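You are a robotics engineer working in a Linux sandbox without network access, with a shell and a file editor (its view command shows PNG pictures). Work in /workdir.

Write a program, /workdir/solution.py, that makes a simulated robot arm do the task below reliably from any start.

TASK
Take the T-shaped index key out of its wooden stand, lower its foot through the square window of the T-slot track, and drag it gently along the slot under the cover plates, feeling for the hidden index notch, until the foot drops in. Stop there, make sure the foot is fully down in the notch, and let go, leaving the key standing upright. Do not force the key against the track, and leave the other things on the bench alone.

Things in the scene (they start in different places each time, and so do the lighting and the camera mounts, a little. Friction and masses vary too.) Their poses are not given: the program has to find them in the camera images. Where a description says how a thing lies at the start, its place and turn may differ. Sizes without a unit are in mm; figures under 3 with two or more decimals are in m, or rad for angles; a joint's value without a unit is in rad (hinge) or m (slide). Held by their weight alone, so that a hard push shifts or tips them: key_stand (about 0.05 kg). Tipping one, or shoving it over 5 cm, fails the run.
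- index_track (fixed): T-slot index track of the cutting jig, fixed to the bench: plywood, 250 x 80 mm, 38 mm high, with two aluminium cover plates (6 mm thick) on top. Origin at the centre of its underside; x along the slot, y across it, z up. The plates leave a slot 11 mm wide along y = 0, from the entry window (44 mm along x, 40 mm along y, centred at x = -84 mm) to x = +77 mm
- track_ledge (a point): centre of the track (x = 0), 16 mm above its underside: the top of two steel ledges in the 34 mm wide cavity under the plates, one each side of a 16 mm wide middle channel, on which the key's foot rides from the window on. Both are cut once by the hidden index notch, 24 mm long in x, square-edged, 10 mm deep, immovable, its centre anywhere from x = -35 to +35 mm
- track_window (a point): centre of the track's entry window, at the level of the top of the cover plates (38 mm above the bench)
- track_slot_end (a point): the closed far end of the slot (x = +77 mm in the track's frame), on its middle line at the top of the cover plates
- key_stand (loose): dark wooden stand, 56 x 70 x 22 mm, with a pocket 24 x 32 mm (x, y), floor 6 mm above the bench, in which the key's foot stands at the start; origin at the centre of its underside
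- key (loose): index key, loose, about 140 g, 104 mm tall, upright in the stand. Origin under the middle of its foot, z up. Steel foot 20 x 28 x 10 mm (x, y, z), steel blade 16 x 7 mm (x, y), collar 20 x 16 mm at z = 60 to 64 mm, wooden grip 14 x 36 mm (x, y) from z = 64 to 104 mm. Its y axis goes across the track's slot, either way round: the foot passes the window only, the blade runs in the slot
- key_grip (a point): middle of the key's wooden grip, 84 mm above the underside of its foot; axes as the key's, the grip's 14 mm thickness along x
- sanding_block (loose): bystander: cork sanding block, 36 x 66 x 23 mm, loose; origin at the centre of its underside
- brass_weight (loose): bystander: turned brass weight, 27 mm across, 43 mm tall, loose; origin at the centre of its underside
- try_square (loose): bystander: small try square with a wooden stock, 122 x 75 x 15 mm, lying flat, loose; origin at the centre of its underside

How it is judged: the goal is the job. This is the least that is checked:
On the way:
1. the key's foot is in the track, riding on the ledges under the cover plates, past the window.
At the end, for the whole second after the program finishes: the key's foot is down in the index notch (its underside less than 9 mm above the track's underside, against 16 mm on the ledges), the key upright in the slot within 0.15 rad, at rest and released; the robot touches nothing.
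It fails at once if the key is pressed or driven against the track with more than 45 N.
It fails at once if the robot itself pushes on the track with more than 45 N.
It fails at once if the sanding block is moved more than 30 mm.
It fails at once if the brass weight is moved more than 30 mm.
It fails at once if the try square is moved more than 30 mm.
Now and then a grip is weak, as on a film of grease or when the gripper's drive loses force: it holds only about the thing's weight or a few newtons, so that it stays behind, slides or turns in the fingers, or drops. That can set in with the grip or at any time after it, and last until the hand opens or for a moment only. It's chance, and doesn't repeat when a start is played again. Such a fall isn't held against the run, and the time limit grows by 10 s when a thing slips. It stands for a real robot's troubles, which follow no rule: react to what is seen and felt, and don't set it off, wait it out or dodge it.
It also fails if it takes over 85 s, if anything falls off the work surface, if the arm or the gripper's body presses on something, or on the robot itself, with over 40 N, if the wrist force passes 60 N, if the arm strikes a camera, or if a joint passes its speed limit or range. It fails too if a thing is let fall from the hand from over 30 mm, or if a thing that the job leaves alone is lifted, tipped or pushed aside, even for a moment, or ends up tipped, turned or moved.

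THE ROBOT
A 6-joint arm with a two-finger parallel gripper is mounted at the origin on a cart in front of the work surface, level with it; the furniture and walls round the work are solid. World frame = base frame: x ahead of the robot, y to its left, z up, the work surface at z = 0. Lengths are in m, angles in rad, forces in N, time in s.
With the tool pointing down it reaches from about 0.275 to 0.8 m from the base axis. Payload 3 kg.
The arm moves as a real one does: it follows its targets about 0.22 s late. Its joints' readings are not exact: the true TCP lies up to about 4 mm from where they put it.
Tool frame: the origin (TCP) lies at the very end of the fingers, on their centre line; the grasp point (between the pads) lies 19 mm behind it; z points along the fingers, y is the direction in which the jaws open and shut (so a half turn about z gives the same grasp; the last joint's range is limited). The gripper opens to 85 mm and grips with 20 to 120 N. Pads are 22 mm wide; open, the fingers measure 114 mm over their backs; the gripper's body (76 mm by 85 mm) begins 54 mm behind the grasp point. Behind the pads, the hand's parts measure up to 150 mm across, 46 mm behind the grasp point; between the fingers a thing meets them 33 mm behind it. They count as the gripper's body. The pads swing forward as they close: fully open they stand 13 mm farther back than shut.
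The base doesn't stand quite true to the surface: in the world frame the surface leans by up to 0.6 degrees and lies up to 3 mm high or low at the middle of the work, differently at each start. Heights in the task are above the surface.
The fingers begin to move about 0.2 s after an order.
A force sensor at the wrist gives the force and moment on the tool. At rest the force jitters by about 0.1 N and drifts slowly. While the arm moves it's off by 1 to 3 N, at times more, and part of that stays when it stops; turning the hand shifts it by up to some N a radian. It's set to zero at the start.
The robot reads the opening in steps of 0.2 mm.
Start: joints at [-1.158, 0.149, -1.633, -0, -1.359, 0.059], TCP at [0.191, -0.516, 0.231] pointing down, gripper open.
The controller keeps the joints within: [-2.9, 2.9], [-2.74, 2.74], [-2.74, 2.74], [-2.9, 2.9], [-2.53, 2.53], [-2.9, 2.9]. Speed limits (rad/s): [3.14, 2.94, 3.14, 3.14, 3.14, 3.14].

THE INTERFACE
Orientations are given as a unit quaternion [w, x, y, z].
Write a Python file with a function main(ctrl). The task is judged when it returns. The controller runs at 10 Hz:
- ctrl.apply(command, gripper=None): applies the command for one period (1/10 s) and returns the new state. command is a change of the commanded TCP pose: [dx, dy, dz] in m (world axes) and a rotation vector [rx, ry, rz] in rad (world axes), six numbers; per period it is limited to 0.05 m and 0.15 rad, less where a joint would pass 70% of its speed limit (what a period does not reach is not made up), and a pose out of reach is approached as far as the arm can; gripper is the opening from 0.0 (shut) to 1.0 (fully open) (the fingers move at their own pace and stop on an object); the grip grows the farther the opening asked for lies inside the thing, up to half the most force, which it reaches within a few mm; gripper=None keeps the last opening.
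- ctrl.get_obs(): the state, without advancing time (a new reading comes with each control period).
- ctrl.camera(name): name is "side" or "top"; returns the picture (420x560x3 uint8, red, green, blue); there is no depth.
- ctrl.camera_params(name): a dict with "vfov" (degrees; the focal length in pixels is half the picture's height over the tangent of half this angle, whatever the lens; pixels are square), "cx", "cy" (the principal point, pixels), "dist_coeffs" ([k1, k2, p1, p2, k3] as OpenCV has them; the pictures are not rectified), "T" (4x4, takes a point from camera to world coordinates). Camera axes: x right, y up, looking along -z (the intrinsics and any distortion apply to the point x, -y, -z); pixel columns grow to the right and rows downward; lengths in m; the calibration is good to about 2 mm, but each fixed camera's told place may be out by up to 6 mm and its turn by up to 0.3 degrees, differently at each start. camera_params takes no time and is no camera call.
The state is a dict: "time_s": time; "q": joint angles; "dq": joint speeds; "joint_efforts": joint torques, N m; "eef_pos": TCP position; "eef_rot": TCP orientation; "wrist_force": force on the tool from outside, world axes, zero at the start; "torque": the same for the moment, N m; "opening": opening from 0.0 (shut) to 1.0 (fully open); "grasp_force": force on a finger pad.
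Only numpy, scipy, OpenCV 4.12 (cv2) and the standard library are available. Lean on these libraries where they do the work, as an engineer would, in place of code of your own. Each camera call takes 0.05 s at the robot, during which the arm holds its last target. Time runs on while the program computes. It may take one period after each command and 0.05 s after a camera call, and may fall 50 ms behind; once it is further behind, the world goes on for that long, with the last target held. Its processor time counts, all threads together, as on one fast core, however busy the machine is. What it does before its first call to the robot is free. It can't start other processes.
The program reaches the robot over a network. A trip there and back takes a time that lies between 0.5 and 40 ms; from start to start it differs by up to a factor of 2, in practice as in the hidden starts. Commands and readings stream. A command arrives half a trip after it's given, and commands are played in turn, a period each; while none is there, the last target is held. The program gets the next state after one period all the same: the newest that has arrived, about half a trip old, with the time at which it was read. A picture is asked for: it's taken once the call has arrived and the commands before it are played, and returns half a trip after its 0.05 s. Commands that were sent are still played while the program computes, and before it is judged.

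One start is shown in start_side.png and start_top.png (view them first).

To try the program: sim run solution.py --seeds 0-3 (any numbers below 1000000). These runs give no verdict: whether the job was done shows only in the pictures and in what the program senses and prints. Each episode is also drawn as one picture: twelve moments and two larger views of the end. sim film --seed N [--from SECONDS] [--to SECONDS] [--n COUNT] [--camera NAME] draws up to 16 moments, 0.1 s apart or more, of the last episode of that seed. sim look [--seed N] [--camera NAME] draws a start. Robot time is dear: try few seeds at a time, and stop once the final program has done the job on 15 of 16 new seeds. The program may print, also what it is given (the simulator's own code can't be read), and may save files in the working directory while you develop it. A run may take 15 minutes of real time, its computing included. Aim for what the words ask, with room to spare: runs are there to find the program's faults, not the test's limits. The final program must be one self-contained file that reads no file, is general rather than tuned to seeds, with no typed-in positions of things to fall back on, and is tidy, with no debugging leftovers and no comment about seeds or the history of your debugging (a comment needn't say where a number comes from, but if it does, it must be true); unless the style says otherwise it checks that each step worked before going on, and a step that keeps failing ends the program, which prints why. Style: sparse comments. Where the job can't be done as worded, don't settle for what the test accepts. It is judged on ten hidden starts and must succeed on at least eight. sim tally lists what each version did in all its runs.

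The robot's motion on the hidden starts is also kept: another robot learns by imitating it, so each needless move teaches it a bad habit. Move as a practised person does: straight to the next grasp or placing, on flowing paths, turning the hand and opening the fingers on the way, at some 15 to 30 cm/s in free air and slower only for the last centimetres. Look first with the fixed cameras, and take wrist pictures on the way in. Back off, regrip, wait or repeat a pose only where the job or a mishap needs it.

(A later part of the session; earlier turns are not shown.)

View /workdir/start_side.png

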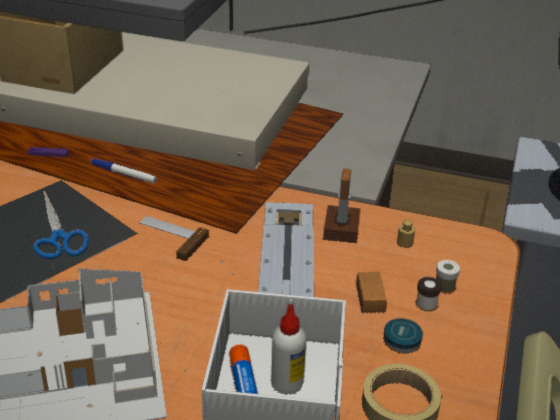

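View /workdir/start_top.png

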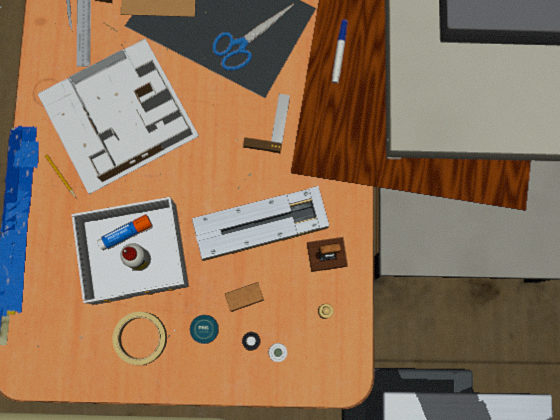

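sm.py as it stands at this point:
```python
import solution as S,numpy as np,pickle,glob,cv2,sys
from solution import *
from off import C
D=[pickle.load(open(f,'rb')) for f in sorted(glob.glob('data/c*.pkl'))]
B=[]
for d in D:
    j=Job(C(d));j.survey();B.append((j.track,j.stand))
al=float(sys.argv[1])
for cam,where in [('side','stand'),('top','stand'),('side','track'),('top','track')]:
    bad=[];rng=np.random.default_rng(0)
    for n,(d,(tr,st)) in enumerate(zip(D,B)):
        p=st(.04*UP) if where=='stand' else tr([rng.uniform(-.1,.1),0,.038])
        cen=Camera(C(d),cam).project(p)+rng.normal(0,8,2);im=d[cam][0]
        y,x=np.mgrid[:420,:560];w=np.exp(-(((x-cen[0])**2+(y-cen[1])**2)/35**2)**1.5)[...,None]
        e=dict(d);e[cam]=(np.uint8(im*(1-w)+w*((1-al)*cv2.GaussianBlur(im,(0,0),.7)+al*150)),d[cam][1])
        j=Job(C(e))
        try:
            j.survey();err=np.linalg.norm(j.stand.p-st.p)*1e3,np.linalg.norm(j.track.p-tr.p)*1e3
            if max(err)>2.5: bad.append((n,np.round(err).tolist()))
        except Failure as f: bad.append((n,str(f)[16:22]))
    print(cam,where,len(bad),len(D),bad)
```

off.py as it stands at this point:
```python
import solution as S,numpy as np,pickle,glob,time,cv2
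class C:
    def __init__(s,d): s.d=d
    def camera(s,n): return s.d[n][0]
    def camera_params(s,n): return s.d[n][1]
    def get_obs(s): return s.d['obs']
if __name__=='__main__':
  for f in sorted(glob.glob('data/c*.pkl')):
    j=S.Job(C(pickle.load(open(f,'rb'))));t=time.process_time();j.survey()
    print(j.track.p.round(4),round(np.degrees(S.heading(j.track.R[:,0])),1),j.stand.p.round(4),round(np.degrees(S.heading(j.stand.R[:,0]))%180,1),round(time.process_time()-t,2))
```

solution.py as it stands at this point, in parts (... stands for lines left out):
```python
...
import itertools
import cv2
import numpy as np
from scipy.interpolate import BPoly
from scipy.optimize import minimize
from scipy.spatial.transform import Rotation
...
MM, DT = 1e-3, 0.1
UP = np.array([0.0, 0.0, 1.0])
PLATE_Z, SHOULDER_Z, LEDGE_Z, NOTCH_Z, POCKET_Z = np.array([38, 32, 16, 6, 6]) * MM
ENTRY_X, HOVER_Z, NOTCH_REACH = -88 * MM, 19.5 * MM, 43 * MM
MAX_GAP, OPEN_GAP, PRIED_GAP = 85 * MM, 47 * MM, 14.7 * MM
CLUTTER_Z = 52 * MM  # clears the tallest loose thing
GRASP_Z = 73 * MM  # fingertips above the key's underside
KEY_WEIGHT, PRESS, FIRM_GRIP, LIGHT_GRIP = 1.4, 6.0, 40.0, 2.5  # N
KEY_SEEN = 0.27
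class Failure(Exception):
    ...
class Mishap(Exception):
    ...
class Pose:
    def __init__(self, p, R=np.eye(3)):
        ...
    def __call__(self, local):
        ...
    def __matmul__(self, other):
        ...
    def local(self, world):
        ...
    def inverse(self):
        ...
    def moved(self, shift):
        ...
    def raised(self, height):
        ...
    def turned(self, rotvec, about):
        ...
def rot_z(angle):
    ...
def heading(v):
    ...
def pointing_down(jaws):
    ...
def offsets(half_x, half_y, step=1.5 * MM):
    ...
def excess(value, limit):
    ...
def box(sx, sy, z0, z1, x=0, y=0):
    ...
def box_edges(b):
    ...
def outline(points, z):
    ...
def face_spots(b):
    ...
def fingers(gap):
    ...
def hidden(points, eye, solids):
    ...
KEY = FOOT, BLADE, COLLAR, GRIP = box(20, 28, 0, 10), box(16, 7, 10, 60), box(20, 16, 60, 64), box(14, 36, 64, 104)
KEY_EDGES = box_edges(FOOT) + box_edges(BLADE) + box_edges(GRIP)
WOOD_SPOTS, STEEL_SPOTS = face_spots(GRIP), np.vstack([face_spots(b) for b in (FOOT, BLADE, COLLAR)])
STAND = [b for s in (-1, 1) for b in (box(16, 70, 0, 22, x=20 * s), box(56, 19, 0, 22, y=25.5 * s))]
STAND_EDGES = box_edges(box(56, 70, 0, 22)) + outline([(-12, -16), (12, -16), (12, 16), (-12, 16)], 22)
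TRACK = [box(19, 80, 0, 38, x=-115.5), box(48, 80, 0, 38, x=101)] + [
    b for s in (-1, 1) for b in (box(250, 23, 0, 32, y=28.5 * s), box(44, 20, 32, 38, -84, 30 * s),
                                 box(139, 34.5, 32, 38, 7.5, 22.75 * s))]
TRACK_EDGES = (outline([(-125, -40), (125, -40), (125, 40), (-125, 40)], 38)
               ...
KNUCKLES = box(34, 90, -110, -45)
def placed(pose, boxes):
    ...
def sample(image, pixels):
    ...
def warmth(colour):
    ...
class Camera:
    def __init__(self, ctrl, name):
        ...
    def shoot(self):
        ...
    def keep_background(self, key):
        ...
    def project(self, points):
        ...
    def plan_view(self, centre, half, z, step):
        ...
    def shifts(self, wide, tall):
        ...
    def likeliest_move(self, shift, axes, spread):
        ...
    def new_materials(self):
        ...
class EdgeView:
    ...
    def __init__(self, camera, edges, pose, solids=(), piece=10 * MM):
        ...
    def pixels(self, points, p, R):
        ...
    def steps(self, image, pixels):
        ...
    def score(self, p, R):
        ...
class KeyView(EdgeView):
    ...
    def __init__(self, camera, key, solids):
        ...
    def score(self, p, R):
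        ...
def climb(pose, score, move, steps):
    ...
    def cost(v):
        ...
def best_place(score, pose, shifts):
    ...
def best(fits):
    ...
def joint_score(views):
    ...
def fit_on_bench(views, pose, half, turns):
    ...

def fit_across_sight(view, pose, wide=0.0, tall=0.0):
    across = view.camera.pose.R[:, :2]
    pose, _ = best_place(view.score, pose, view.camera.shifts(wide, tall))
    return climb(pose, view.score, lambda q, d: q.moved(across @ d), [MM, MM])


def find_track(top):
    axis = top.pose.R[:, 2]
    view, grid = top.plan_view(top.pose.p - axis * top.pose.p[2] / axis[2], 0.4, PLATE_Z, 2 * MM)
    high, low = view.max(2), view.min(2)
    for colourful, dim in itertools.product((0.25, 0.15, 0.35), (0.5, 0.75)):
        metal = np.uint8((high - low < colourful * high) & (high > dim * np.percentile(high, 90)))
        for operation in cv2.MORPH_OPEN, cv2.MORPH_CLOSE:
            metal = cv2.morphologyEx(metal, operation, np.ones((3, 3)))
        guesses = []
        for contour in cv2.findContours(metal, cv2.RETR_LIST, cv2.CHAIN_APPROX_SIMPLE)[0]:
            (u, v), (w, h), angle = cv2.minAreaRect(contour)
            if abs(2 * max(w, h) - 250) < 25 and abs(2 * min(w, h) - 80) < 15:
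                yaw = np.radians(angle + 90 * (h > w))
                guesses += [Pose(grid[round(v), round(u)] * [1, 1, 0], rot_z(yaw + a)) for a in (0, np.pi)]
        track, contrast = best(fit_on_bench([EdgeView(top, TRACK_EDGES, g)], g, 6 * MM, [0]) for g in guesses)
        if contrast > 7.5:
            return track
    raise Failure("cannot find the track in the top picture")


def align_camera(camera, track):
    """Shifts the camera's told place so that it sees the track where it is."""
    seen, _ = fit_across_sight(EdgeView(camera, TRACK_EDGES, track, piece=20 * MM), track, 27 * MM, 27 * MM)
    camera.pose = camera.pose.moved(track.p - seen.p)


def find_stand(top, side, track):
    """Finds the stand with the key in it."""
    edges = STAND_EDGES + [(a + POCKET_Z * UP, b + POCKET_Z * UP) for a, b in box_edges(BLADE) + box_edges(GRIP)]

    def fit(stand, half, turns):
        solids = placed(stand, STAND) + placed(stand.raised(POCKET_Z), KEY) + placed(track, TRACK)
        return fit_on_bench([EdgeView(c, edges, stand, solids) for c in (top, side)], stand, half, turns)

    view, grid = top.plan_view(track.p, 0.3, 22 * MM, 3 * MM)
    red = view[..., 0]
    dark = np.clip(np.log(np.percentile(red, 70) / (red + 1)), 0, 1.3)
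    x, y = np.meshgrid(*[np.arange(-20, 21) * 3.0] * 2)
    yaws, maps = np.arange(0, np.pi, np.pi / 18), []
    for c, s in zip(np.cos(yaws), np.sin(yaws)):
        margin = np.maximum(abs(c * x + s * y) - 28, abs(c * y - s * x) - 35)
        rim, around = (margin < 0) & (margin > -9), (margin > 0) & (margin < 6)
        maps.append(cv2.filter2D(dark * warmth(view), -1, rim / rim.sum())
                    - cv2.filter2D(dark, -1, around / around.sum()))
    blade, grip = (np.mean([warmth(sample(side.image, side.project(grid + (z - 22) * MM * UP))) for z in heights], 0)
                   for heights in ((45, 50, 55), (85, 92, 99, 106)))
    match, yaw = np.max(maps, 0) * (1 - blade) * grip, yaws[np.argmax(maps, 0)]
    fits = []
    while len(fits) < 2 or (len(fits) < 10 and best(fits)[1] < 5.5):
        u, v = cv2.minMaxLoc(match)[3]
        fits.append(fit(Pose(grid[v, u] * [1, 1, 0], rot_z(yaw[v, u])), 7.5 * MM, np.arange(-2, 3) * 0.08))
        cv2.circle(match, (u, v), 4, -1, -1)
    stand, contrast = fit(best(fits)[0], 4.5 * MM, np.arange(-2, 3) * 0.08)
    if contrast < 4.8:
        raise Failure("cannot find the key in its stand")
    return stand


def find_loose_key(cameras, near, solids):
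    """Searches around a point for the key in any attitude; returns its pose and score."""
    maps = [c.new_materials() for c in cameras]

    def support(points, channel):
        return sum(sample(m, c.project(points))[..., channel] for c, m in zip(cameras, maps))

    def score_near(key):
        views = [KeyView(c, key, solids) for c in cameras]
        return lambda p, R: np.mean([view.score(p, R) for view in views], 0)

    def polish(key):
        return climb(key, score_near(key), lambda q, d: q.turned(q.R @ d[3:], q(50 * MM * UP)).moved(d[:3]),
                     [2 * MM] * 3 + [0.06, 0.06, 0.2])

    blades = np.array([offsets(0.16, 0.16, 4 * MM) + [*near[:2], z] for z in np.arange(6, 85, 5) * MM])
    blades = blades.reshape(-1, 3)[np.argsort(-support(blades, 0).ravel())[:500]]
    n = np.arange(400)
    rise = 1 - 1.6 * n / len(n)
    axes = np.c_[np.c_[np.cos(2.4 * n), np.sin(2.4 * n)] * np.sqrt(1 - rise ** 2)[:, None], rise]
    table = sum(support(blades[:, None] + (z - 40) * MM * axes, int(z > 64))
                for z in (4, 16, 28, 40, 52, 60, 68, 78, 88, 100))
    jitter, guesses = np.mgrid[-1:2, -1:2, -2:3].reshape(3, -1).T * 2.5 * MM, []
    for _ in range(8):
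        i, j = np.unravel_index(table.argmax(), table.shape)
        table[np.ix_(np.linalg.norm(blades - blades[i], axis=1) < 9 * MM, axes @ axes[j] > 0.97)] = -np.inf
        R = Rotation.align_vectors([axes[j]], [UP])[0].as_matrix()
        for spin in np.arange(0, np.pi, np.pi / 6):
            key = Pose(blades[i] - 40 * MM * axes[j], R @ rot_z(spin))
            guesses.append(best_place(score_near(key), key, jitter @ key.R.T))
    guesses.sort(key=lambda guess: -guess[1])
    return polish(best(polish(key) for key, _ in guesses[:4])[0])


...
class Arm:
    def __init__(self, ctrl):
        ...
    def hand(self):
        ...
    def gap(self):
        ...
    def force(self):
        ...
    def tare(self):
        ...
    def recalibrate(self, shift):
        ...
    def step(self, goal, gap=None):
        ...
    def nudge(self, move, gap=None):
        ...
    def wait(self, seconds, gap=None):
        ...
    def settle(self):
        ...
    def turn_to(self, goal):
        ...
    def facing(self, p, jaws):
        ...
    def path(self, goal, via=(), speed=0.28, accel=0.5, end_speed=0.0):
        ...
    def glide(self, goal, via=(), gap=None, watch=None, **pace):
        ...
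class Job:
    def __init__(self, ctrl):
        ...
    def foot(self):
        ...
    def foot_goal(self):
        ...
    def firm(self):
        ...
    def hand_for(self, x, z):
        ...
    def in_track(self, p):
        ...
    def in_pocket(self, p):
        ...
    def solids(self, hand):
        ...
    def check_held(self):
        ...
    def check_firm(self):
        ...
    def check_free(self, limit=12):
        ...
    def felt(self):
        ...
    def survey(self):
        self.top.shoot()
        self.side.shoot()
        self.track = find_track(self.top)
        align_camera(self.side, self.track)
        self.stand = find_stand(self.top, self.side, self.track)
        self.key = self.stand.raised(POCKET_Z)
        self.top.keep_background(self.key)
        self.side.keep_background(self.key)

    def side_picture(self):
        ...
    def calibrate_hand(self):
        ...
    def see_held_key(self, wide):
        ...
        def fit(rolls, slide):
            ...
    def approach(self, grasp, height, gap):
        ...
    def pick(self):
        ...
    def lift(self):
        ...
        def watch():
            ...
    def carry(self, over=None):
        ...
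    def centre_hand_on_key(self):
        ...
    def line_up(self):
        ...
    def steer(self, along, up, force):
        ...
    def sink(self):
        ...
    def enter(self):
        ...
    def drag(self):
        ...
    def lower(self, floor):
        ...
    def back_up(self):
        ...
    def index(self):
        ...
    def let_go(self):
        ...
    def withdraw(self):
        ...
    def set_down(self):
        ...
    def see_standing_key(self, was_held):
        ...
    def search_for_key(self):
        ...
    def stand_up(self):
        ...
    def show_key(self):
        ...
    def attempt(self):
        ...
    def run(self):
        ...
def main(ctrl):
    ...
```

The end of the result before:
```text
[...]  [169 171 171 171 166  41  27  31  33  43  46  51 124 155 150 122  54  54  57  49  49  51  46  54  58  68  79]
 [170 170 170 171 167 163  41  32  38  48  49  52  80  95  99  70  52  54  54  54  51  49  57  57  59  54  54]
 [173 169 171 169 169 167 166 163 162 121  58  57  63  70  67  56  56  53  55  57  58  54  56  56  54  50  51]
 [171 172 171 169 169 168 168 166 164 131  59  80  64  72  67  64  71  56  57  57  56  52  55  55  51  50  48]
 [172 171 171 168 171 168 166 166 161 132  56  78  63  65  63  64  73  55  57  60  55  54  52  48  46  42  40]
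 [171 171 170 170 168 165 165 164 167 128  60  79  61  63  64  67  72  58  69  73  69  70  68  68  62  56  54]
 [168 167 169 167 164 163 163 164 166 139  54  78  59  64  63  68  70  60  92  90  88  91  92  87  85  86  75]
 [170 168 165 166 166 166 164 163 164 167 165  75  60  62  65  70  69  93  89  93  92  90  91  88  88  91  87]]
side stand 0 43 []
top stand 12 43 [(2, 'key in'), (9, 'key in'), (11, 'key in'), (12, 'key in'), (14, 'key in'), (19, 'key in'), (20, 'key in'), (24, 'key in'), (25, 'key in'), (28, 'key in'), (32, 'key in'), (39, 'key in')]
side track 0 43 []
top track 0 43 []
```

```bash
cd /workdir && sed -i 's/al\*150/al*125/' sm.py && cp solution.py keep.py && sed -i 's/if contrast < 4.8:/if contrast < 0:/' solution.py && python3 sm.py 0.35 | sed -n 2p; cp keep.py solution.py; python3 sm.py 0.35 | sed -n 2p
```

```text
top stand 7 43 [(11, [232.0, 0.0]), (12, [296.0, 0.0]), (14, [258.0, 0.0]), (20, [416.0, 0.0]), (24, [10.0, 0.0]), (25, [360.0, 0.0]), (28, [442.0, 0.0])]
top stand 7 43 [(11, 'key in'), (12, 'key in'), (14, 'key in'), (20, 'key in'), (24, 'key in'), (25, 'key in'), (28, 'key in')]
```

```bash
cd /workdir && python3 - <<'E'
s=open('solution.py').read()
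a=s.index("def find_stand(top"); b=s.index("def find_loose_key")
s=s[:a]+'''def stand_guesses(top, side, track):
    """Dark rectangles in the top picture that have steel and then wood above them in the side picture."""
    view, grid = top.plan_view(track.p, 0.3, 22 * MM, 3 * MM)
    red = view[..., 0]
    dark = np.clip(np.log(np.percentile(red, 70) / (red + 1)), 0, 1.3)
    blade, grip = (np.mean([warmth(sample(side.image, side.project(grid + (z - 22) * MM * UP))) for z in heights], 0)
                   for heights in ((45, 50, 55), (85, 92, 99, 106)))
    x, y = np.meshgrid(*[np.arange(-20, 21) * 3.0] * 2)
    yaws = np.arange(0, np.pi, np.pi / 18)
    for inside in dark * warmth(view), dark:  # a smear on the lens washes the colour out
        maps = []
        for c, s in zip(np.cos(yaws), np.sin(yaws)):
            margin = np.maximum(abs(c * x + s * y) - 28, abs(c * y - s * x) - 35)
            rim, around = (margin < 0) & (margin > -9), (margin > 0) & (margin < 6)
            maps.append(cv2.filter2D(inside, -1, rim / rim.sum()) - cv2.filter2D(dark, -1, around / around.sum()))
        match, yaw = np.max(maps, 0) * (1 - blade) * grip, yaws[np.argmax(maps, 0)]
        for _ in range(10):
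            u, v = cv2.minMaxLoc(match)[3]
            yield Pose(grid[v, u] * [1, 1, 0], rot_z(yaw[v, u]))
            cv2.circle(match, (u, v), 4, -1, -1)


def find_stand(top, side, track):
    """Finds the stand with the key in it."""
    edges = STAND_EDGES + [(a + POCKET_Z * UP, b + POCKET_Z * UP) for a, b in box_edges(BLADE) + box_edges(GRIP)]

    def fit(stand, half):
        solids = placed(stand, STAND) + placed(stand.raised(POCKET_Z), KEY) + placed(track, TRACK)
        views = [EdgeView(c, edges, stand, solids) for c in (top, side)]
        return fit_on_bench(views, stand, half, np.arange(-2, 3) * 0.08)

    fits = []
    for guess in stand_guesses(top, side, track):
        fits.append(fit(guess, 7.5 * MM))
        if len(fits) > 1 and best(fits)[1] > 5.5:
            break
    stand, contrast = fit(best(fits)[0], 4.5 * MM)
    if contrast < 4.8:
        raise Failure("cannot find the key in its stand")
    return stand


'''+s[b:]
open('solution.py','w').write(s)
E
python3 off.py > /tmp/c.txt; diff <(rev /tmp/b.txt | cut -d' ' -f2- | rev) <(rev /tmp/c.txt | cut -d' ' -f2- | rev) && echo same; python3 sm.py 0.35; awk 'length>120' solution.py
```

```text
same
side stand 0 43 []
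top stand 5 43 [(11, 'key in'), (12, [128.0, 0.0]), (14, 'key in'), (20, 'key in'), (28, 'key in')]
side track 0 43 []
top track 0 43 []
bash: rev: command not found
bash: rev: command not found
bash: rev: command not found
bash: rev: command not found
```

```bash
cd /workdir && cp keep.py solution.py; awk 'length>120' solution.py; cat solution.py rec.py > dev.py; sim run dev.py --seeds 103 2>&1 | tail -20;  (cat solution.py rec.py hook_drop.py; echo "PHASE='carry';AT=[4,10];DUR=5;GAP=14.3") > dev2.py; sim run dev2.py --seeds 62-63 2>&1 | tail -60
```

```text
seed 103: ran (24.63 s, 0.41 s of it while the program computed)
  peaks (forces smoothed over 0.04 s; joint_speed as a share of its limit): {'wrist_N': 10.13, 'joint_speed': 0.41}
  printed:
    data/r221131436.pkl
    3.9 calibrate_hand [ 4.4 -0.3  0.8]
    6.3 see_held_key [-115.2   75.    32.6] z[ 0. -0.  1.] -> [-115.2   74.2   32.6] z[ 0. -0.  1.] False
    8.4 see_held_key [-83.5   1.5  55.1] z[-0.  0.  1.] -> [-75.1  12.2  53.7] z[-0.  0.  1.] False
    21.9 index [24.8 -0.4  5.2]
    23.2 see_standing_key [27.7 -0.9  6. ] z[0. 0. 1.]
    23.2 done: the key stands in the notch
seed 103 drawn, picture: /workdir/pics/film_114_103.png
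1 run
seed 62: ran (29.86 s, 1.77 s of it while the program computed)
  peaks (forces smoothed over 0.04 s; joint_speed as a share of its limit): {'wrist_N': 14.67, 'joint_speed': 0.46}
  printed:
    data/r221162364.pkl
    3.9 calibrate_hand [-3.8 -4.8  2.2]
    6.4 see_held_key [-167.3  -51.8   32.4] z[ 0. -0.  1.] -> [-169.3  -51.2   32.5] z[ 0. -0.  1.] False
    7.3 HOOK carry 10 [-0.13127629 -0.0297056   0.05474693]
    7.6 the grip went weak on the way
    8.7 see_held_key [-97.1  -8.   59. ] z[-0.01  0.    1.  ] -> [-97.4  -6.2  39.6] z[-0.   -0.02  1.  ] True
    10.5 see_held_key [-88.8   0.6  50.6] z[ 0. -0.  1.] -> [-88.6   2.3  51. ] z[ 0.   -0.02  1.  ] True
    13.0 the key has shifted in the fingers
    14.1 see_standing_key [-86.7  -2.3  16. ] z[0. 0. 1.]
    27.1 index [ 4.9 -0.6  5.2]
    28.5 see_standing_key [14.   3.2  6. ] z[0. 0. 1.]
    28.5 done: the key stands in the notch
seed 63: ran (28.97 s, 2.4 s of it while the program computed)
  peaks (forces smoothed over 0.04 s; joint_speed as a share of its limit): {'wrist_N': 10.51, 'joint_speed': 0.42}
  printed:
    data/r221162386.pkl
    3.9 calibrate_hand [-5.1 -7.7  3.5]
    6.3 see_held_key [-162.4   56.3   33.1] z[ 0. -0.  1.] -> [-163.1   56.5   33.2] z[ 0. -0.  1.] False
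    6.6 HOOK carry 4 [-0.15918004  0.05342864  0.04621526]
    6.9 the grip went weak on the way
    8.0 see_held_key [-130.8   31.9   56.3] z[-0.01  0.01  1.  ] -> [-135.9   39.    29.2] z[ 0.02 -0.01  1.  ] True
    10.4 see_held_key [-88.5   1.   50.9] z[ 0. -0.  1.] -> [-89.5   7.   48.1] z[0.   0.02 1.  ] True
    12.0 see_held_key [-88.2  -0.3  50.6] z[0. 0. 1.] -> [-88.2  -0.9  50.3] z[0.   0.01 1.  ] True
    14.5 the key has shifted in the fingers
    15.2 see_standing_key [-90.9  -1.8  16. ] z[0. 0. 1.]
    26.2 index [-19.1  -0.5   5.8]
    27.6 see_standing_key [-22.1  -0.6   6. ] z[0. 0. 1.]
    27.6 done: the key stands in the notch
seed 62 drawn, picture: /workdir/pics/film_116_62.png
seed 63 drawn, picture: /workdir/pics/film_116_63.png
2 run
```

```bash
cd /workdir && md5sum solution.py && sim run solution.py --seeds 110-117 2>&1 | grep -v drawn
```

```text
b4a055934b0f0398adf17c75ee6da45f  solution.py
seed 110: ran (19.99 s, 0.31 s of it while the program computed)
  peaks (forces smoothed over 0.04 s; joint_speed as a share of its limit): {'wrist_N': 10.67, 'joint_speed': 0.43}
  printed:
    done: the key stands in the notch
seed 111: ran (21.77 s, 0.29 s of it while the program computed)
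  peaks (forces smoothed over 0.04 s; joint_speed as a share of its limit): {'wrist_N': 4.86, 'joint_speed': 0.39}
  printed:
    done: the key stands in the notch
seed 112: ran (23.99 s, 0.29 s of it while the program computed)
  peaks (forces smoothed over 0.04 s; joint_speed as a share of its limit): {'wrist_N': 6.9, 'joint_speed': 0.43}
  printed:
    done: the key stands in the notch
seed 113: ran (22.29 s, 0.32 s of it while the program computed)
  peaks (forces smoothed over 0.04 s; joint_speed as a share of its limit): {'wrist_N': 11.07, 'joint_speed': 0.4}
  printed:
    done: the key stands in the notch
seed 114: ran (29.41 s, 1.57 s of it while the program computed)
  peaks (forces smoothed over 0.04 s; joint_speed as a share of its limit): {'wrist_N': 10.79, 'joint_speed': 0.38}
  printed:
    the grip went weak
    the grip went weak on the way
    the key has shifted in the fingers
    done: the key stands in the notch
seed 115: ran (18.97 s, 0.28 s of it while the program computed)
  peaks (forces smoothed over 0.04 s; joint_speed as a share of its limit): {'wrist_N': 21.68, 'joint_speed': 0.39}
  printed:
    done: the key stands in the notch
seed 116: ran (23.3 s, 0.28 s of it while the program computed)
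  peaks (forces smoothed over 0.04 s; joint_speed as a share of its limit): {'wrist_N': 8.93, 'joint_speed': 0.4}
  printed:
    done: the key stands in the notch
seed 117: ran (1.45 s)
  peaks (forces smoothed over 0.04 s; joint_speed as a share of its limit): {'wrist_N': 0.03, 'joint_speed': 0.0}
  printed:
    stopped: cannot find the track in the top picture
8 run
```

```bash
cd /workdir && cat > grab.py <<'E'
import pickle
def main(ctrl):
    d={n:(ctrl.camera(n),ctrl.camera_params(n)) for n in('top','side')};d['obs']=ctrl.get_obs()
    pickle.dump(d,open('data/c_117.pkl','wb'))
E
sim run grab.py --seeds 117 | head -2; python3 -c "
import pickle,cv2,numpy as np
d=pickle.load(open('data/c_117.pkl','rb'))
cv2.imwrite('pics/z.png',cv2.resize(np.hstack([d['top'][0],d['side'][0]])[...,::-1],None,fx=1.6,fy=1.6))"
```

View /workdir/pics/z.png

```text
seed 117: ran (1.45 s)
  peaks (forces smoothed over 0.04 s; joint_speed as a share of its limit): {'wrist_N': 0.03, 'joint_speed': 0.0}
```

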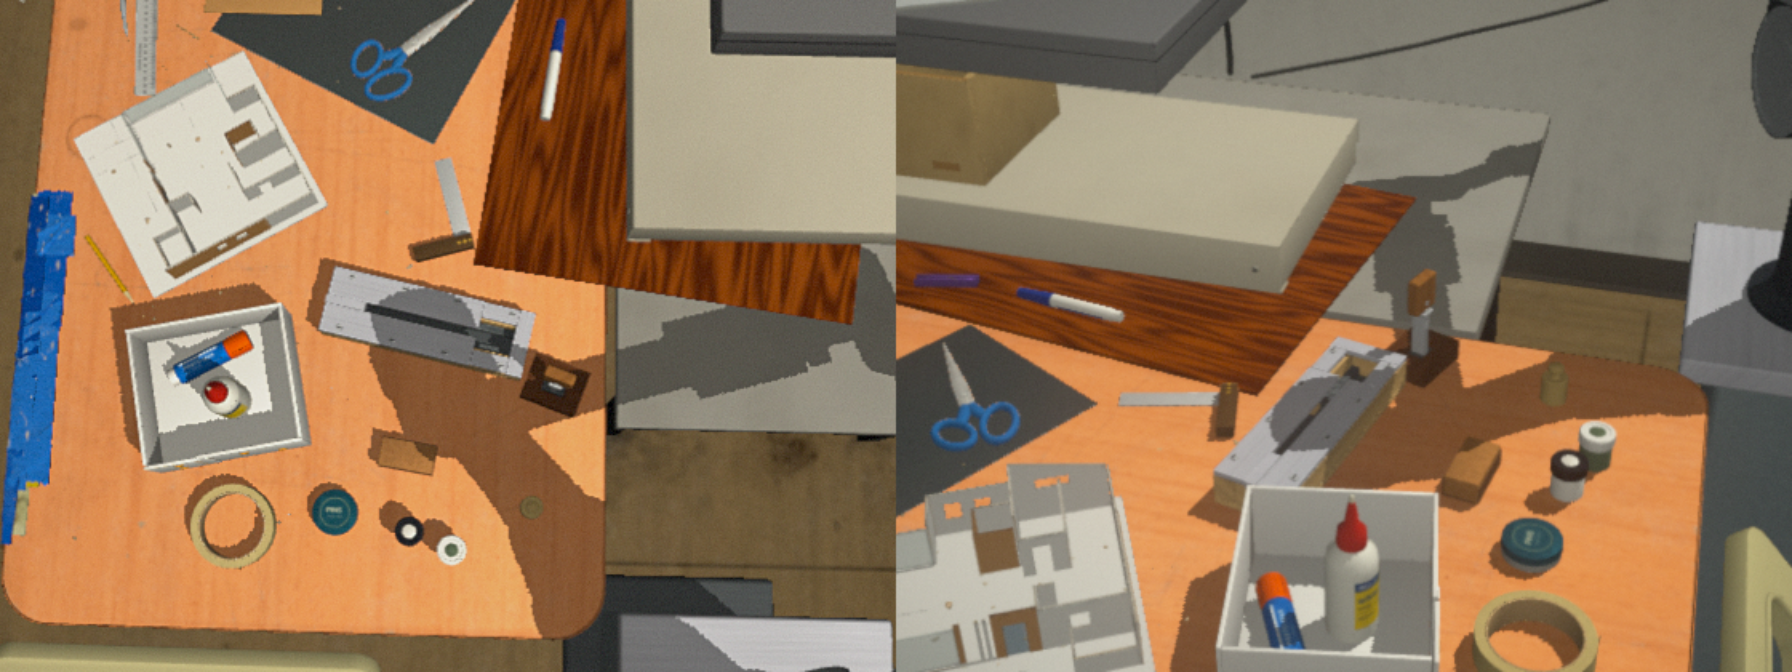

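```bash
cd /workdir && cp solution.py v_final2.py && cat > tk.py <<'E'
import solution as S,numpy as np,pickle,glob,cv2,sys,time
from solution import *
from off import C
_b=S.best;log=[]
def b(f):
    r=_b(f)
    if sys._getframe(1).f_code.co_name=='find_track': log.append(round(float(r[1]),1))
    return r
S.best=b
out=[]
for f in sorted(glob.glob('data/c*.pkl')):
    log.clear();j=Job(C(pickle.load(open(f,'rb'))))
    try: j.survey()
    except Failure as e: print(f,e)
    out.append(list(log))
print(out, j.track and j.track.p, j.stand and j.stand.p)
E
python3 tk.py; sed -i 's/(0.25, 0.15, 0.35), (0.5, 0.75))/(0.25, 0.15, 0.35), (0.5, 0.25, 0.75))/' solution.py; python3 tk.py
```

```text
data/c_117.pkl cannot find the track in the top picture
[[10.0], [11.4], [10.6], [11.1], [9.5], [10.5], [10.5], [10.3], [11.0], [10.5], [11.1], [11.0], [10.8], [11.9], [9.9], [10.4], [9.7], [10.5], [10.2], [10.5], [10.4], [10.0], [11.0], [10.9], [10.6], [10.3], [11.0], [10.3], [11.0], [10.3], [10.4], [11.3], [9.9], [11.0], [10.4], [11.3], [11.7], [10.2], [11.0], [11.4], [10.1], [9.1], [10.4], [0.0, 0.0, 0.0, 0.0, 0.0, 0.0]] None None
[[10.0], [11.4], [10.6], [11.1], [9.5], [10.5], [10.5], [10.3], [11.0], [10.5], [11.1], [11.0], [10.8], [11.9], [9.9], [10.4], [9.7], [10.5], [10.2], [10.5], [10.4], [10.0], [11.0], [10.9], [10.6], [10.3], [11.0], [10.3], [11.0], [10.3], [10.4], [11.3], [9.9], [11.0], [10.4], [11.3], [11.7], [10.2], [11.0], [11.4], [10.1], [9.1], [10.4], [0.0, 9.1]] [0.48479072 0.39946033 0.        ] [0.41385921 0.24443229 0.        ]
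```

```bash
cd /workdir && cat > shd.py <<'E'
import solution as S,numpy as np,pickle,glob,cv2,sys
from solution import *
from off import C
D=[pickle.load(open(f,'rb')) for f in sorted(glob.glob('data/c[!_]*.pkl'))]
B=[]
for d in D:
    j=Job(C(d));j.survey();B.append((j.track,j.stand))
_b=S.best;log=[]
def b(f):
    r=_b(f);log.append((sys._getframe(1).f_code.co_name,round(float(r[1]),1)));return r
S.best=b
for where,ra in [('track',(.06,.12)),('track',(.15,.2)),('stand',(.04,.12))]:
    bad=[];rng=np.random.default_rng(0)
    for n,(d,(tr,st)) in enumerate(zip(D,B)):
        p=(st(.02*UP) if where=='stand' else tr([rng.uniform(-.1,.1),0,.038]))+np.r_[rng.normal(0,.02,2),0]
        a=np.linspace(0,6.28,30);ring=p+np.c_[ra[0]*np.cos(a),ra[1]*np.sin(a),0*a]@rot_z(rng.uniform(0,3)).T
        e=dict(d)
        for cam in('top','side'):
            m=np.zeros((420,560),np.float32);cv2.fillPoly(m,[np.int32(Camera(C(d),cam).project(ring))],1.);m=cv2.GaussianBlur(m,(0,0),.7)[...,None]
            e[cam]=(np.uint8(d[cam][0]*(1-.52*m)),d[cam][1])
        j=Job(C(e));log.clear()
        try:
            j.survey();err=np.linalg.norm(j.stand.p-st.p)*1e3,np.linalg.norm(j.track.p-tr.p)*1e3
            if max(err)>2.5: bad.append((n,np.round(err).tolist()))
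        except Failure as f: bad.append((n,str(f)[16:22],max(v for k,v in log if k==('find_track' if j.track is None else 'find_stand'))))
    print(where,ra,len(bad),len(D),bad)
E
python3 shd.py
```

```text
track (0.06, 0.12) 1 43 [(16, 'track ', 7.5)]
track (0.15, 0.2) 18 43 [(0, 'track ', 7.1), (2, 'track ', 7.5), (4, 'track ', 7.4), (6, 'track ', 7.4), (7, 'track ', 7.3), (9, 'track ', 7.4), (12, 'key in', 4.4), (14, 'track ', 7.0), (15, 'track ', 7.4), (16, 'track ', 6.9), (17, 'track ', 7.4), (18, 'track ', 7.2), (20, 'track ', 7.4), (27, 'track ', 7.3), (32, 'track ', 7.0), (37, 'track ', 7.2), (39, 'key in', 4.6), (41, 'track ', 7.1)]
stand (0.04, 0.12) 0 43 []
```

```bash
cd /workdir && python3 - <<'E'
s=open('solution.py').read()
def rep(a,b):
    global s
    assert s.count(a)==1,a
    s=s.replace(a,b)
rep('''    high, low = view.max(2), view.min(2)
''','''    high, low, fits = view.max(2), view.min(2), []
''')
rep('''        track, contrast = best(fit_on_bench([EdgeView(top, TRACK_EDGES, g)], g, 6 * MM, [0]) for g in guesses)
        if contrast > 7.5:
            return track
    raise Failure("cannot find the track in the top picture")
''','''        fits += [fit_on_bench([EdgeView(top, TRACK_EDGES, g)], g, 6 * MM, [0]) for g in guesses]
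        track, contrast = best(fits)
        if contrast > 8.5:
            break
    if contrast < 6:
        raise Failure("cannot find the track in the top picture")
    return track
''')
open('solution.py','w').write(s)
E
python3 shd.py; python3 off.py > /tmp/c.txt; diff <(awk '{$NF="";print}' /tmp/b.txt) <(awk '{$NF="";print}' /tmp/c.txt); python3 sm.py 0.35; md5sum solution.py; sim run solution.py --seeds 117
```

```text
track (0.06, 0.12) 0 43 []
track (0.15, 0.2) 3 43 [(12, 'key in', 4.4), (14, 'key in', 4.7), (39, 'key in', 4.6)]
stand (0.04, 0.12) 0 43 []
43a44
> [0.4848 0.3995 0. ] 77.6 [0.4139 0.2444 0. ] 160.1 
side stand 0 44 []
top stand 8 44 [(11, 'key in'), (12, 'key in'), (14, 'key in'), (20, 'key in'), (24, 'key in'), (25, 'key in'), (28, 'key in'), (43, 'key in')]
side track 0 44 []
top track 0 44 []
de14cc9a82295648c7e5bce94f91d646  solution.py
seed 117: ran (18.92 s, 0.25 s of it while the program computed)
  peaks (forces smoothed over 0.04 s; joint_speed as a share of its limit): {'wrist_N': 7.01, 'joint_speed': 0.42}
  printed:
    done: the key stands in the notch
seed 117 drawn, picture: /workdir/pics/film_126_117.png
1 run
```

```bash
cd /workdir && sim run solution.py --seeds 200-207 2>&1 | cut -c1-150 | sed 's/(forces smoothed.*limit)//'
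```

```text
seed 200: ran (22.83 s, 0.28 s of it while the program computed)
  peaks : {'wrist_N': 7.05, 'joint_speed': 0.33}
  printed:
    done: the key stands in the notch
seed 201: ran (24.22 s, 0.28 s of it while the program computed)
  peaks : {'wrist_N': 6.91, 'joint_speed': 0.41}
  printed:
    done: the key stands in the notch
seed 202: ran (24.77 s, 0.3 s of it while the program computed)
  peaks : {'wrist_N': 7.33, 'joint_speed': 0.41}
  printed:
    done: the key stands in the notch
seed 203: ran (22.27 s, 0.28 s of it while the program computed)
  peaks : {'wrist_N': 24.4, 'joint_speed': 0.38}
  printed:
    done: the key stands in the notch
seed 204: ran (18.9 s, 0.24 s of it while the program computed)
  peaks : {'wrist_N': 21.4, 'joint_speed': 0.35}
  printed:
    done: the key stands in the notch
seed 205: ran (19.53 s, 0.26 s of it while the program computed)
  peaks : {'wrist_N': 6.7, 'joint_speed': 0.4}
  printed:
    done: the key stands in the notch
seed 206: ran (21.63 s, 0.28 s of it while the program computed)
  peaks : {'wrist_N': 6.77, 'joint_speed': 0.44}
  printed:
    done: the key stands in the notch
seed 207: ran (24.07 s, 0.26 s of it while the program computed)
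  peaks : {'wrist_N': 9.41, 'joint_speed': 0.36}
  printed:
    done: the key stands in the notch
seed 200 drawn, picture: /workdir/pics/film_134_200.png
seed 201 drawn, picture: /workdir/pics/film_134_201.png
seed 202 drawn, picture: /workdir/pics/film_134_202.png
seed 203 drawn, picture: /workdir/pics/film_134_203.png
seed 204 drawn, picture: /workdir/pics/film_134_204.png
seed 205 drawn, picture: /workdir/pics/film_134_205.png
seed 206 drawn, picture: /workdir/pics/film_134_206.png
seed 207 drawn, picture: /workdir/pics/film_134_207.png
8 run
```

```bash
cd /workdir && sim run solution.py --seeds 208-215 2>&1 | cut -c1-150 | sed 's/(forces smoothed.*limit)//'
```

```text
seed 208: ran (23.12 s, 0.32 s of it while the program computed)
  peaks : {'wrist_N': 9.26, 'joint_speed': 0.42}
  printed:
    done: the key stands in the notch
seed 209: ran (31.31 s, 1.56 s of it while the program computed)
  peaks : {'wrist_N': 11.83, 'joint_speed': 0.42}
  printed:
    the grip went weak on the way
    the key has shifted in the fingers
    done: the key stands in the notch
seed 210: ran (23.31 s, 0.28 s of it while the program computed)
  peaks : {'wrist_N': 9.47, 'joint_speed': 0.37}
  printed:
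    the grip went weak
    done: the key stands in the notch
seed 211: ran (24.4 s, 0.28 s of it while the program computed)
  peaks : {'wrist_N': 6.8, 'joint_speed': 0.39}
  printed:
    done: the key stands in the notch
seed 212: ran (22.0 s, 0.28 s of it while the program computed)
  peaks : {'wrist_N': 7.17, 'joint_speed': 0.38}
  printed:
    the grip went weak
    done: the key stands in the notch
seed 213: ran (17.76 s, 0.25 s of it while the program computed)
  peaks : {'wrist_N': 7.74, 'joint_speed': 0.43}
  printed:
    done: the key stands in the notch
seed 214: ran (24.57 s, 0.28 s of it while the program computed)
  peaks : {'wrist_N': 13.08, 'joint_speed': 0.37}
  printed:
    done: the key stands in the notch
seed 215: ran (21.99 s, 0.29 s of it while the program computed)
  peaks : {'wrist_N': 6.85, 'joint_speed': 0.45}
  printed:
    done: the key stands in the notch
seed 208 drawn, picture: /workdir/pics/film_142_208.png
seed 209 drawn, picture: /workdir/pics/film_142_209.png
seed 210 drawn, picture: /workdir/pics/film_142_210.png
seed 211 drawn, picture: /workdir/pics/film_142_211.png
seed 212 drawn, picture: /workdir/pics/film_142_212.png
seed 213 drawn, picture: /workdir/pics/film_142_213.png
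seed 214 drawn, picture: /workdir/pics/film_142_214.png
seed 215 drawn, picture: /workdir/pics/film_142_215.png
8 run
```

```bash
cd /workdir && python3 - <<'E'
import cv2,numpy as np,glob
T=[]
for s in range(200,216):
    im=cv2.imread(glob.glob(f'pics/film_*_{s}.png')[0])
    a=cv2.resize(im[80:190,80:270],None,fx=1.25,fy=1.25,interpolation=cv2.INTER_CUBIC)
    b=cv2.resize(im[675+160:675+380,600+160:600+540],None,fx=1.25,fy=1.25,interpolation=cv2.INTER_CUBIC)
    a=cv2.resize(a,(b.shape[1],b.shape[0]))
    T.append(cv2.putText(np.hstack([a,b]),str(s),(4,20),0,.7,(0,255,0),2))
for k in (0,1):
    cv2.imwrite(f'pics/e{k}.png',np.vstack([np.hstack(T[8*k+2*i:8*k+2*i+2]) for i in range(4)]))
E
sim tally | tail -12; md5sum solution.py; grep -n -i "seed\|debug\|DBG\|open(" solution.py; grep -n "#" solution.py
```

View /workdir/pics/e0.png

View /workdir/pics/e1.png

```text
version 13, dev2.py: 2 runs, on seeds 13,15; peak wrist force 8 N, highest fall 0 mm, largest shift of a thing to be left alone 3 mm
version 14, dev2.py: 1 runs, on seeds 16; peak wrist force 28 N, highest fall 0 mm, largest shift of a thing to be left alone 2 mm
version 15, dev2.py: 2 runs, on seeds 17-18; peak wrist force 40 N, highest fall 11 mm, largest shift of a thing to be left alone 8 mm
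version 16, dev.py: 10 runs, on seeds 18-27; peak wrist force 30 N, highest fall 3 mm, largest shift of a thing to be left alone 3 mm
version 17, dev.py: 4 runs, on seeds 23,26,103,106; peak wrist force 20 N, highest fall 0 mm, largest shift of a thing to be left alone 3 mm
version 18, dev2.py: 2 runs, on seeds 60-61; peak wrist force 10 N, highest fall 22 mm, largest shift of a thing to be left alone 7 mm
version 19, solution.py: 8 runs, on seeds 100-107; peak wrist force 24 N, highest fall 0 mm, largest shift of a thing to be left alone 18 mm
version 20, dev.py: 1 runs, on seeds 103; peak wrist force 10 N, highest fall 0 mm, largest shift of a thing to be left alone 2 mm
version 21, dev2.py: 2 runs, on seeds 62-63; peak wrist force 15 N, highest fall 7 mm, largest shift of a thing to be left alone 2 mm
version 22, solution.py: 8 runs, on seeds 110-117; peak wrist force 22 N, highest fall 0 mm, largest shift of a thing to be left alone 4 mm
version 23, grab.py: 1 runs, on seeds 117; peak wrist force 0 N, highest fall 0 mm, largest shift of a thing to be left alone 0 mm
version 24, solution.py as it stands: 17 runs, on seeds 117,200-215; peak wrist force 24 N, highest fall 0 mm, largest shift of a thing to be left alone 4 mm
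de14cc9a82295648c7e5bce94f91d646  solution.py
21:CLUTTER_Z = 52 * MM  # clears the tallest loose thing
22:GRASP_Z = 73 * MM  # fingertips above the key's underside
23:KEY_WEIGHT, PRESS, FIRM_GRIP, LIGHT_GRIP = 1.4, 6.0, 40.0, 2.5  # N
35:# ---- Geometry
142:# ---- Vision
177:        # cv2.projectPoints also builds the Jacobian, which is too slow for the searches.
397:# ---- Motion
476:# ---- The job
484:        self.key = None  # its pose while it is not held
485:        self.held = None  # its pose in the hand
486:        self.shifted = False  # whether it may have moved in the fingers
487:        self.line = 0.0  # where across the track the foot is steered
488:        self.pinch = LIGHT_GRIP  # firmer for each try at standing the key up
572:        edge_on = abs(hand.R[:, 1] @ side.pose.R[:, 2]) < 0.35  # then a turn between the pads does not show
621:            arm.nudge(0.5 * MM * UP)  # the pads swing down as they close
```

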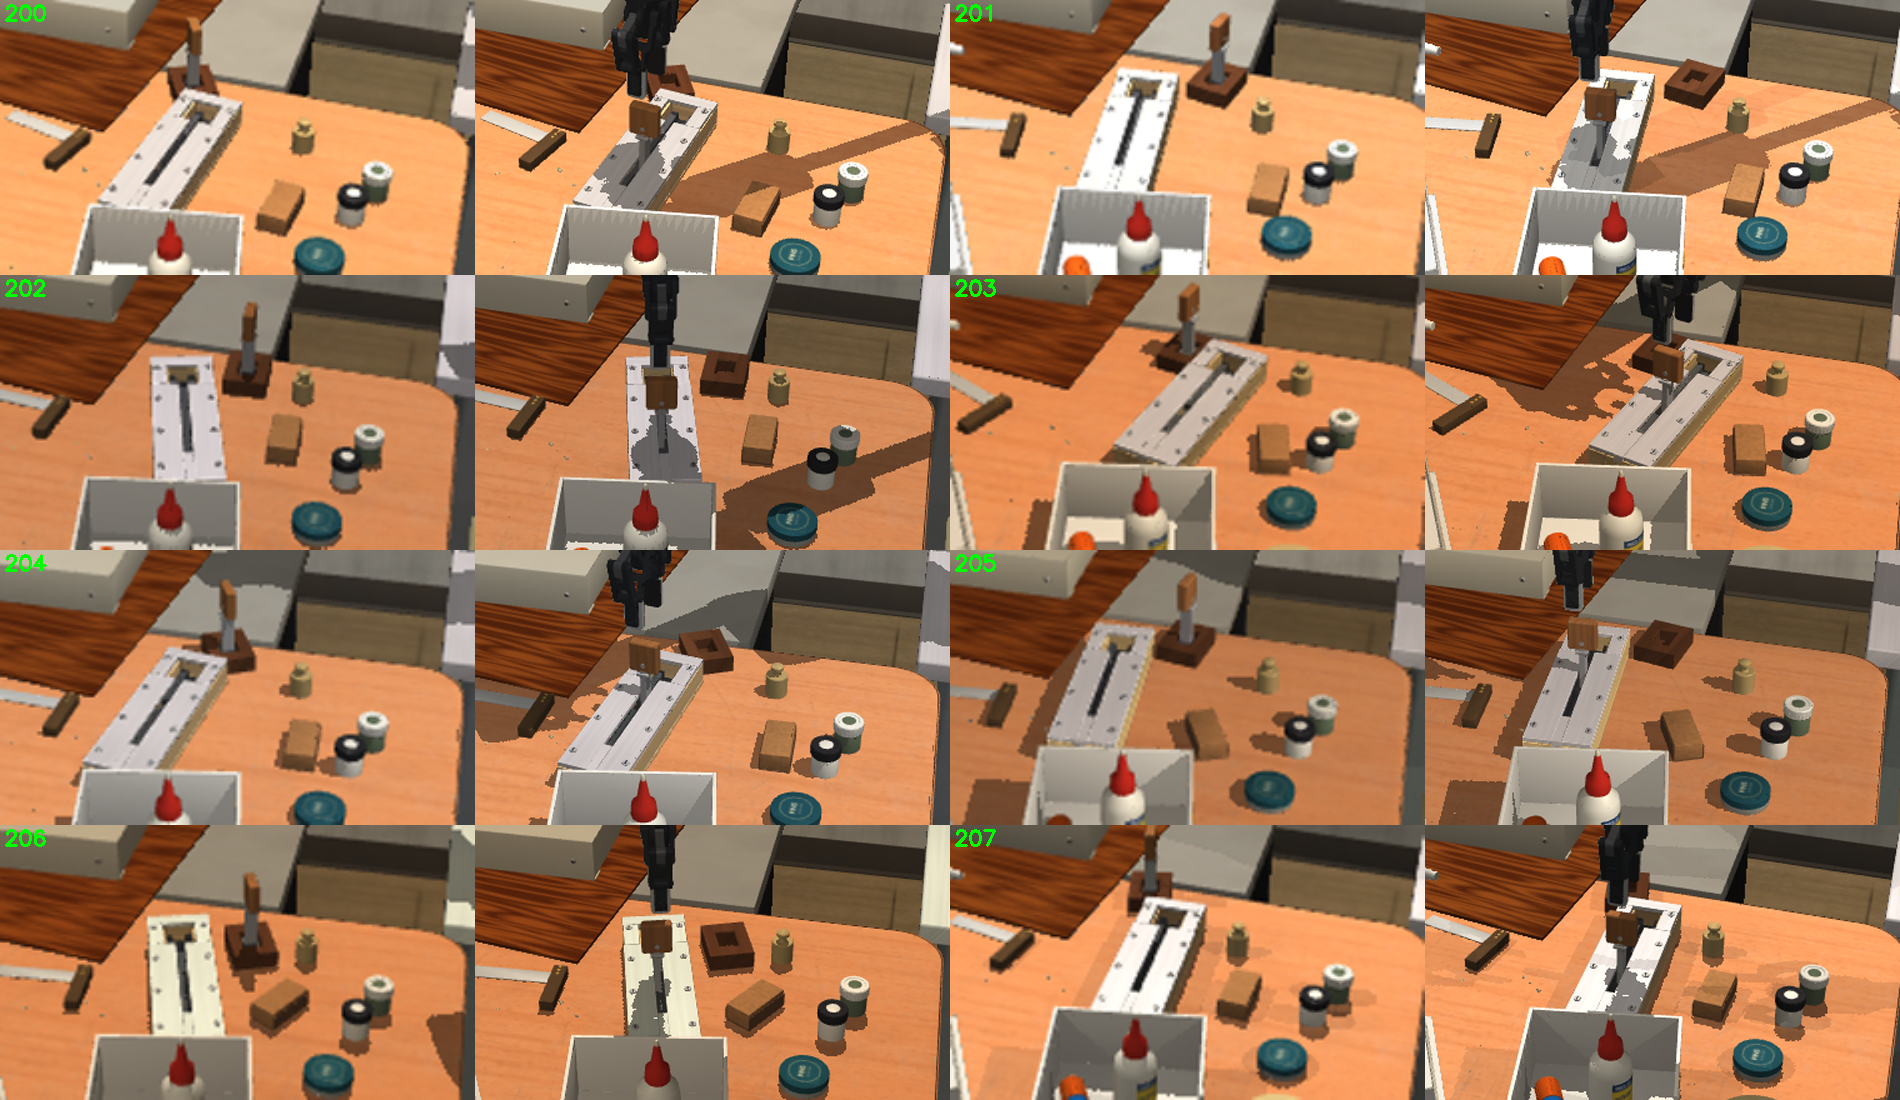

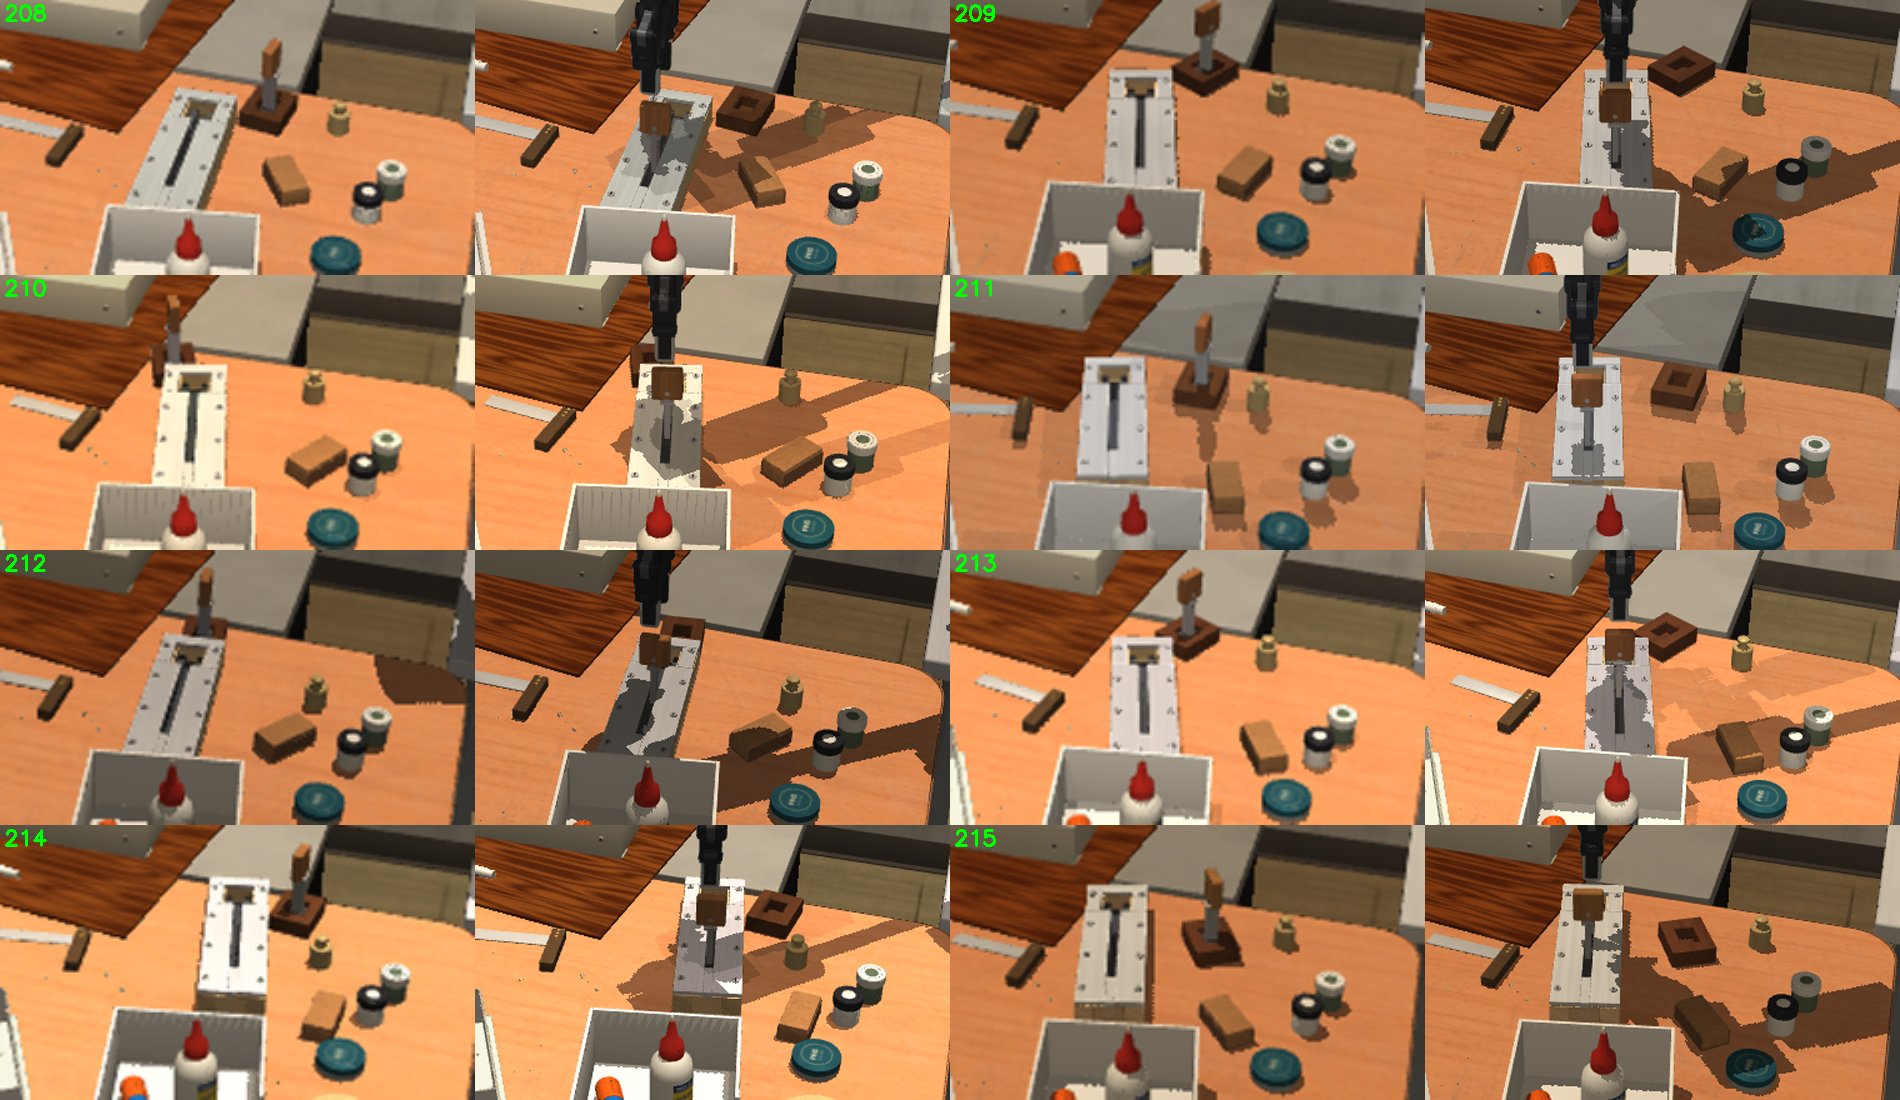

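```bash
cd /workdir && sim tally | head -16; grep -n "^import\|^from" solution.py; wc -l solution.py
```

```text
versions 1-12: 83 runs
version 13, dev2.py: 2 runs, on seeds 13,15; peak wrist force 8 N, highest fall 0 mm, largest shift of a thing to be left alone 3 mm
version 14, dev2.py: 1 runs, on seeds 16; peak wrist force 28 N, highest fall 0 mm, largest shift of a thing to be left alone 2 mm
version 15, dev2.py: 2 runs, on seeds 17-18; peak wrist force 40 N, highest fall 11 mm, largest shift of a thing to be left alone 8 mm
version 16, dev.py: 10 runs, on seeds 18-27; peak wrist force 30 N, highest fall 3 mm, largest shift of a thing to be left alone 3 mm
version 17, dev.py: 4 runs, on seeds 23,26,103,106; peak wrist force 20 N, highest fall 0 mm, largest shift of a thing to be left alone 3 mm
version 18, dev2.py: 2 runs, on seeds 60-61; peak wrist force 10 N, highest fall 22 mm, largest shift of a thing to be left alone 7 mm
version 19, solution.py: 8 runs, on seeds 100-107; peak wrist force 24 N, highest fall 0 mm, largest shift of a thing to be left alone 18 mm
version 20, dev.py: 1 runs, on seeds 103; peak wrist force 10 N, highest fall 0 mm, largest shift of a thing to be left alone 2 mm
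version 21, dev2.py: 2 runs, on seeds 62-63; peak wrist force 15 N, highest fall 7 mm, largest shift of a thing to be left alone 2 mm
version 22, solution.py: 8 runs, on seeds 110-117; peak wrist force 22 N, highest fall 0 mm, largest shift of a thing to be left alone 4 mm
version 23, grab.py: 1 runs, on seeds 117; peak wrist force 0 N, highest fall 0 mm, largest shift of a thing to be left alone 0 mm
version 24, solution.py as it stands: 17 runs, on seeds 117,200-215; peak wrist force 24 N, highest fall 0 mm, largest shift of a thing to be left alone 4 mm
6:import itertools
8:import cv2
9:import numpy as np
10:from scipy.interpolate import BPoly
11:from scipy.optimize import minimize
12:from scipy.spatial.transform import Rotation
930 solution.py
```

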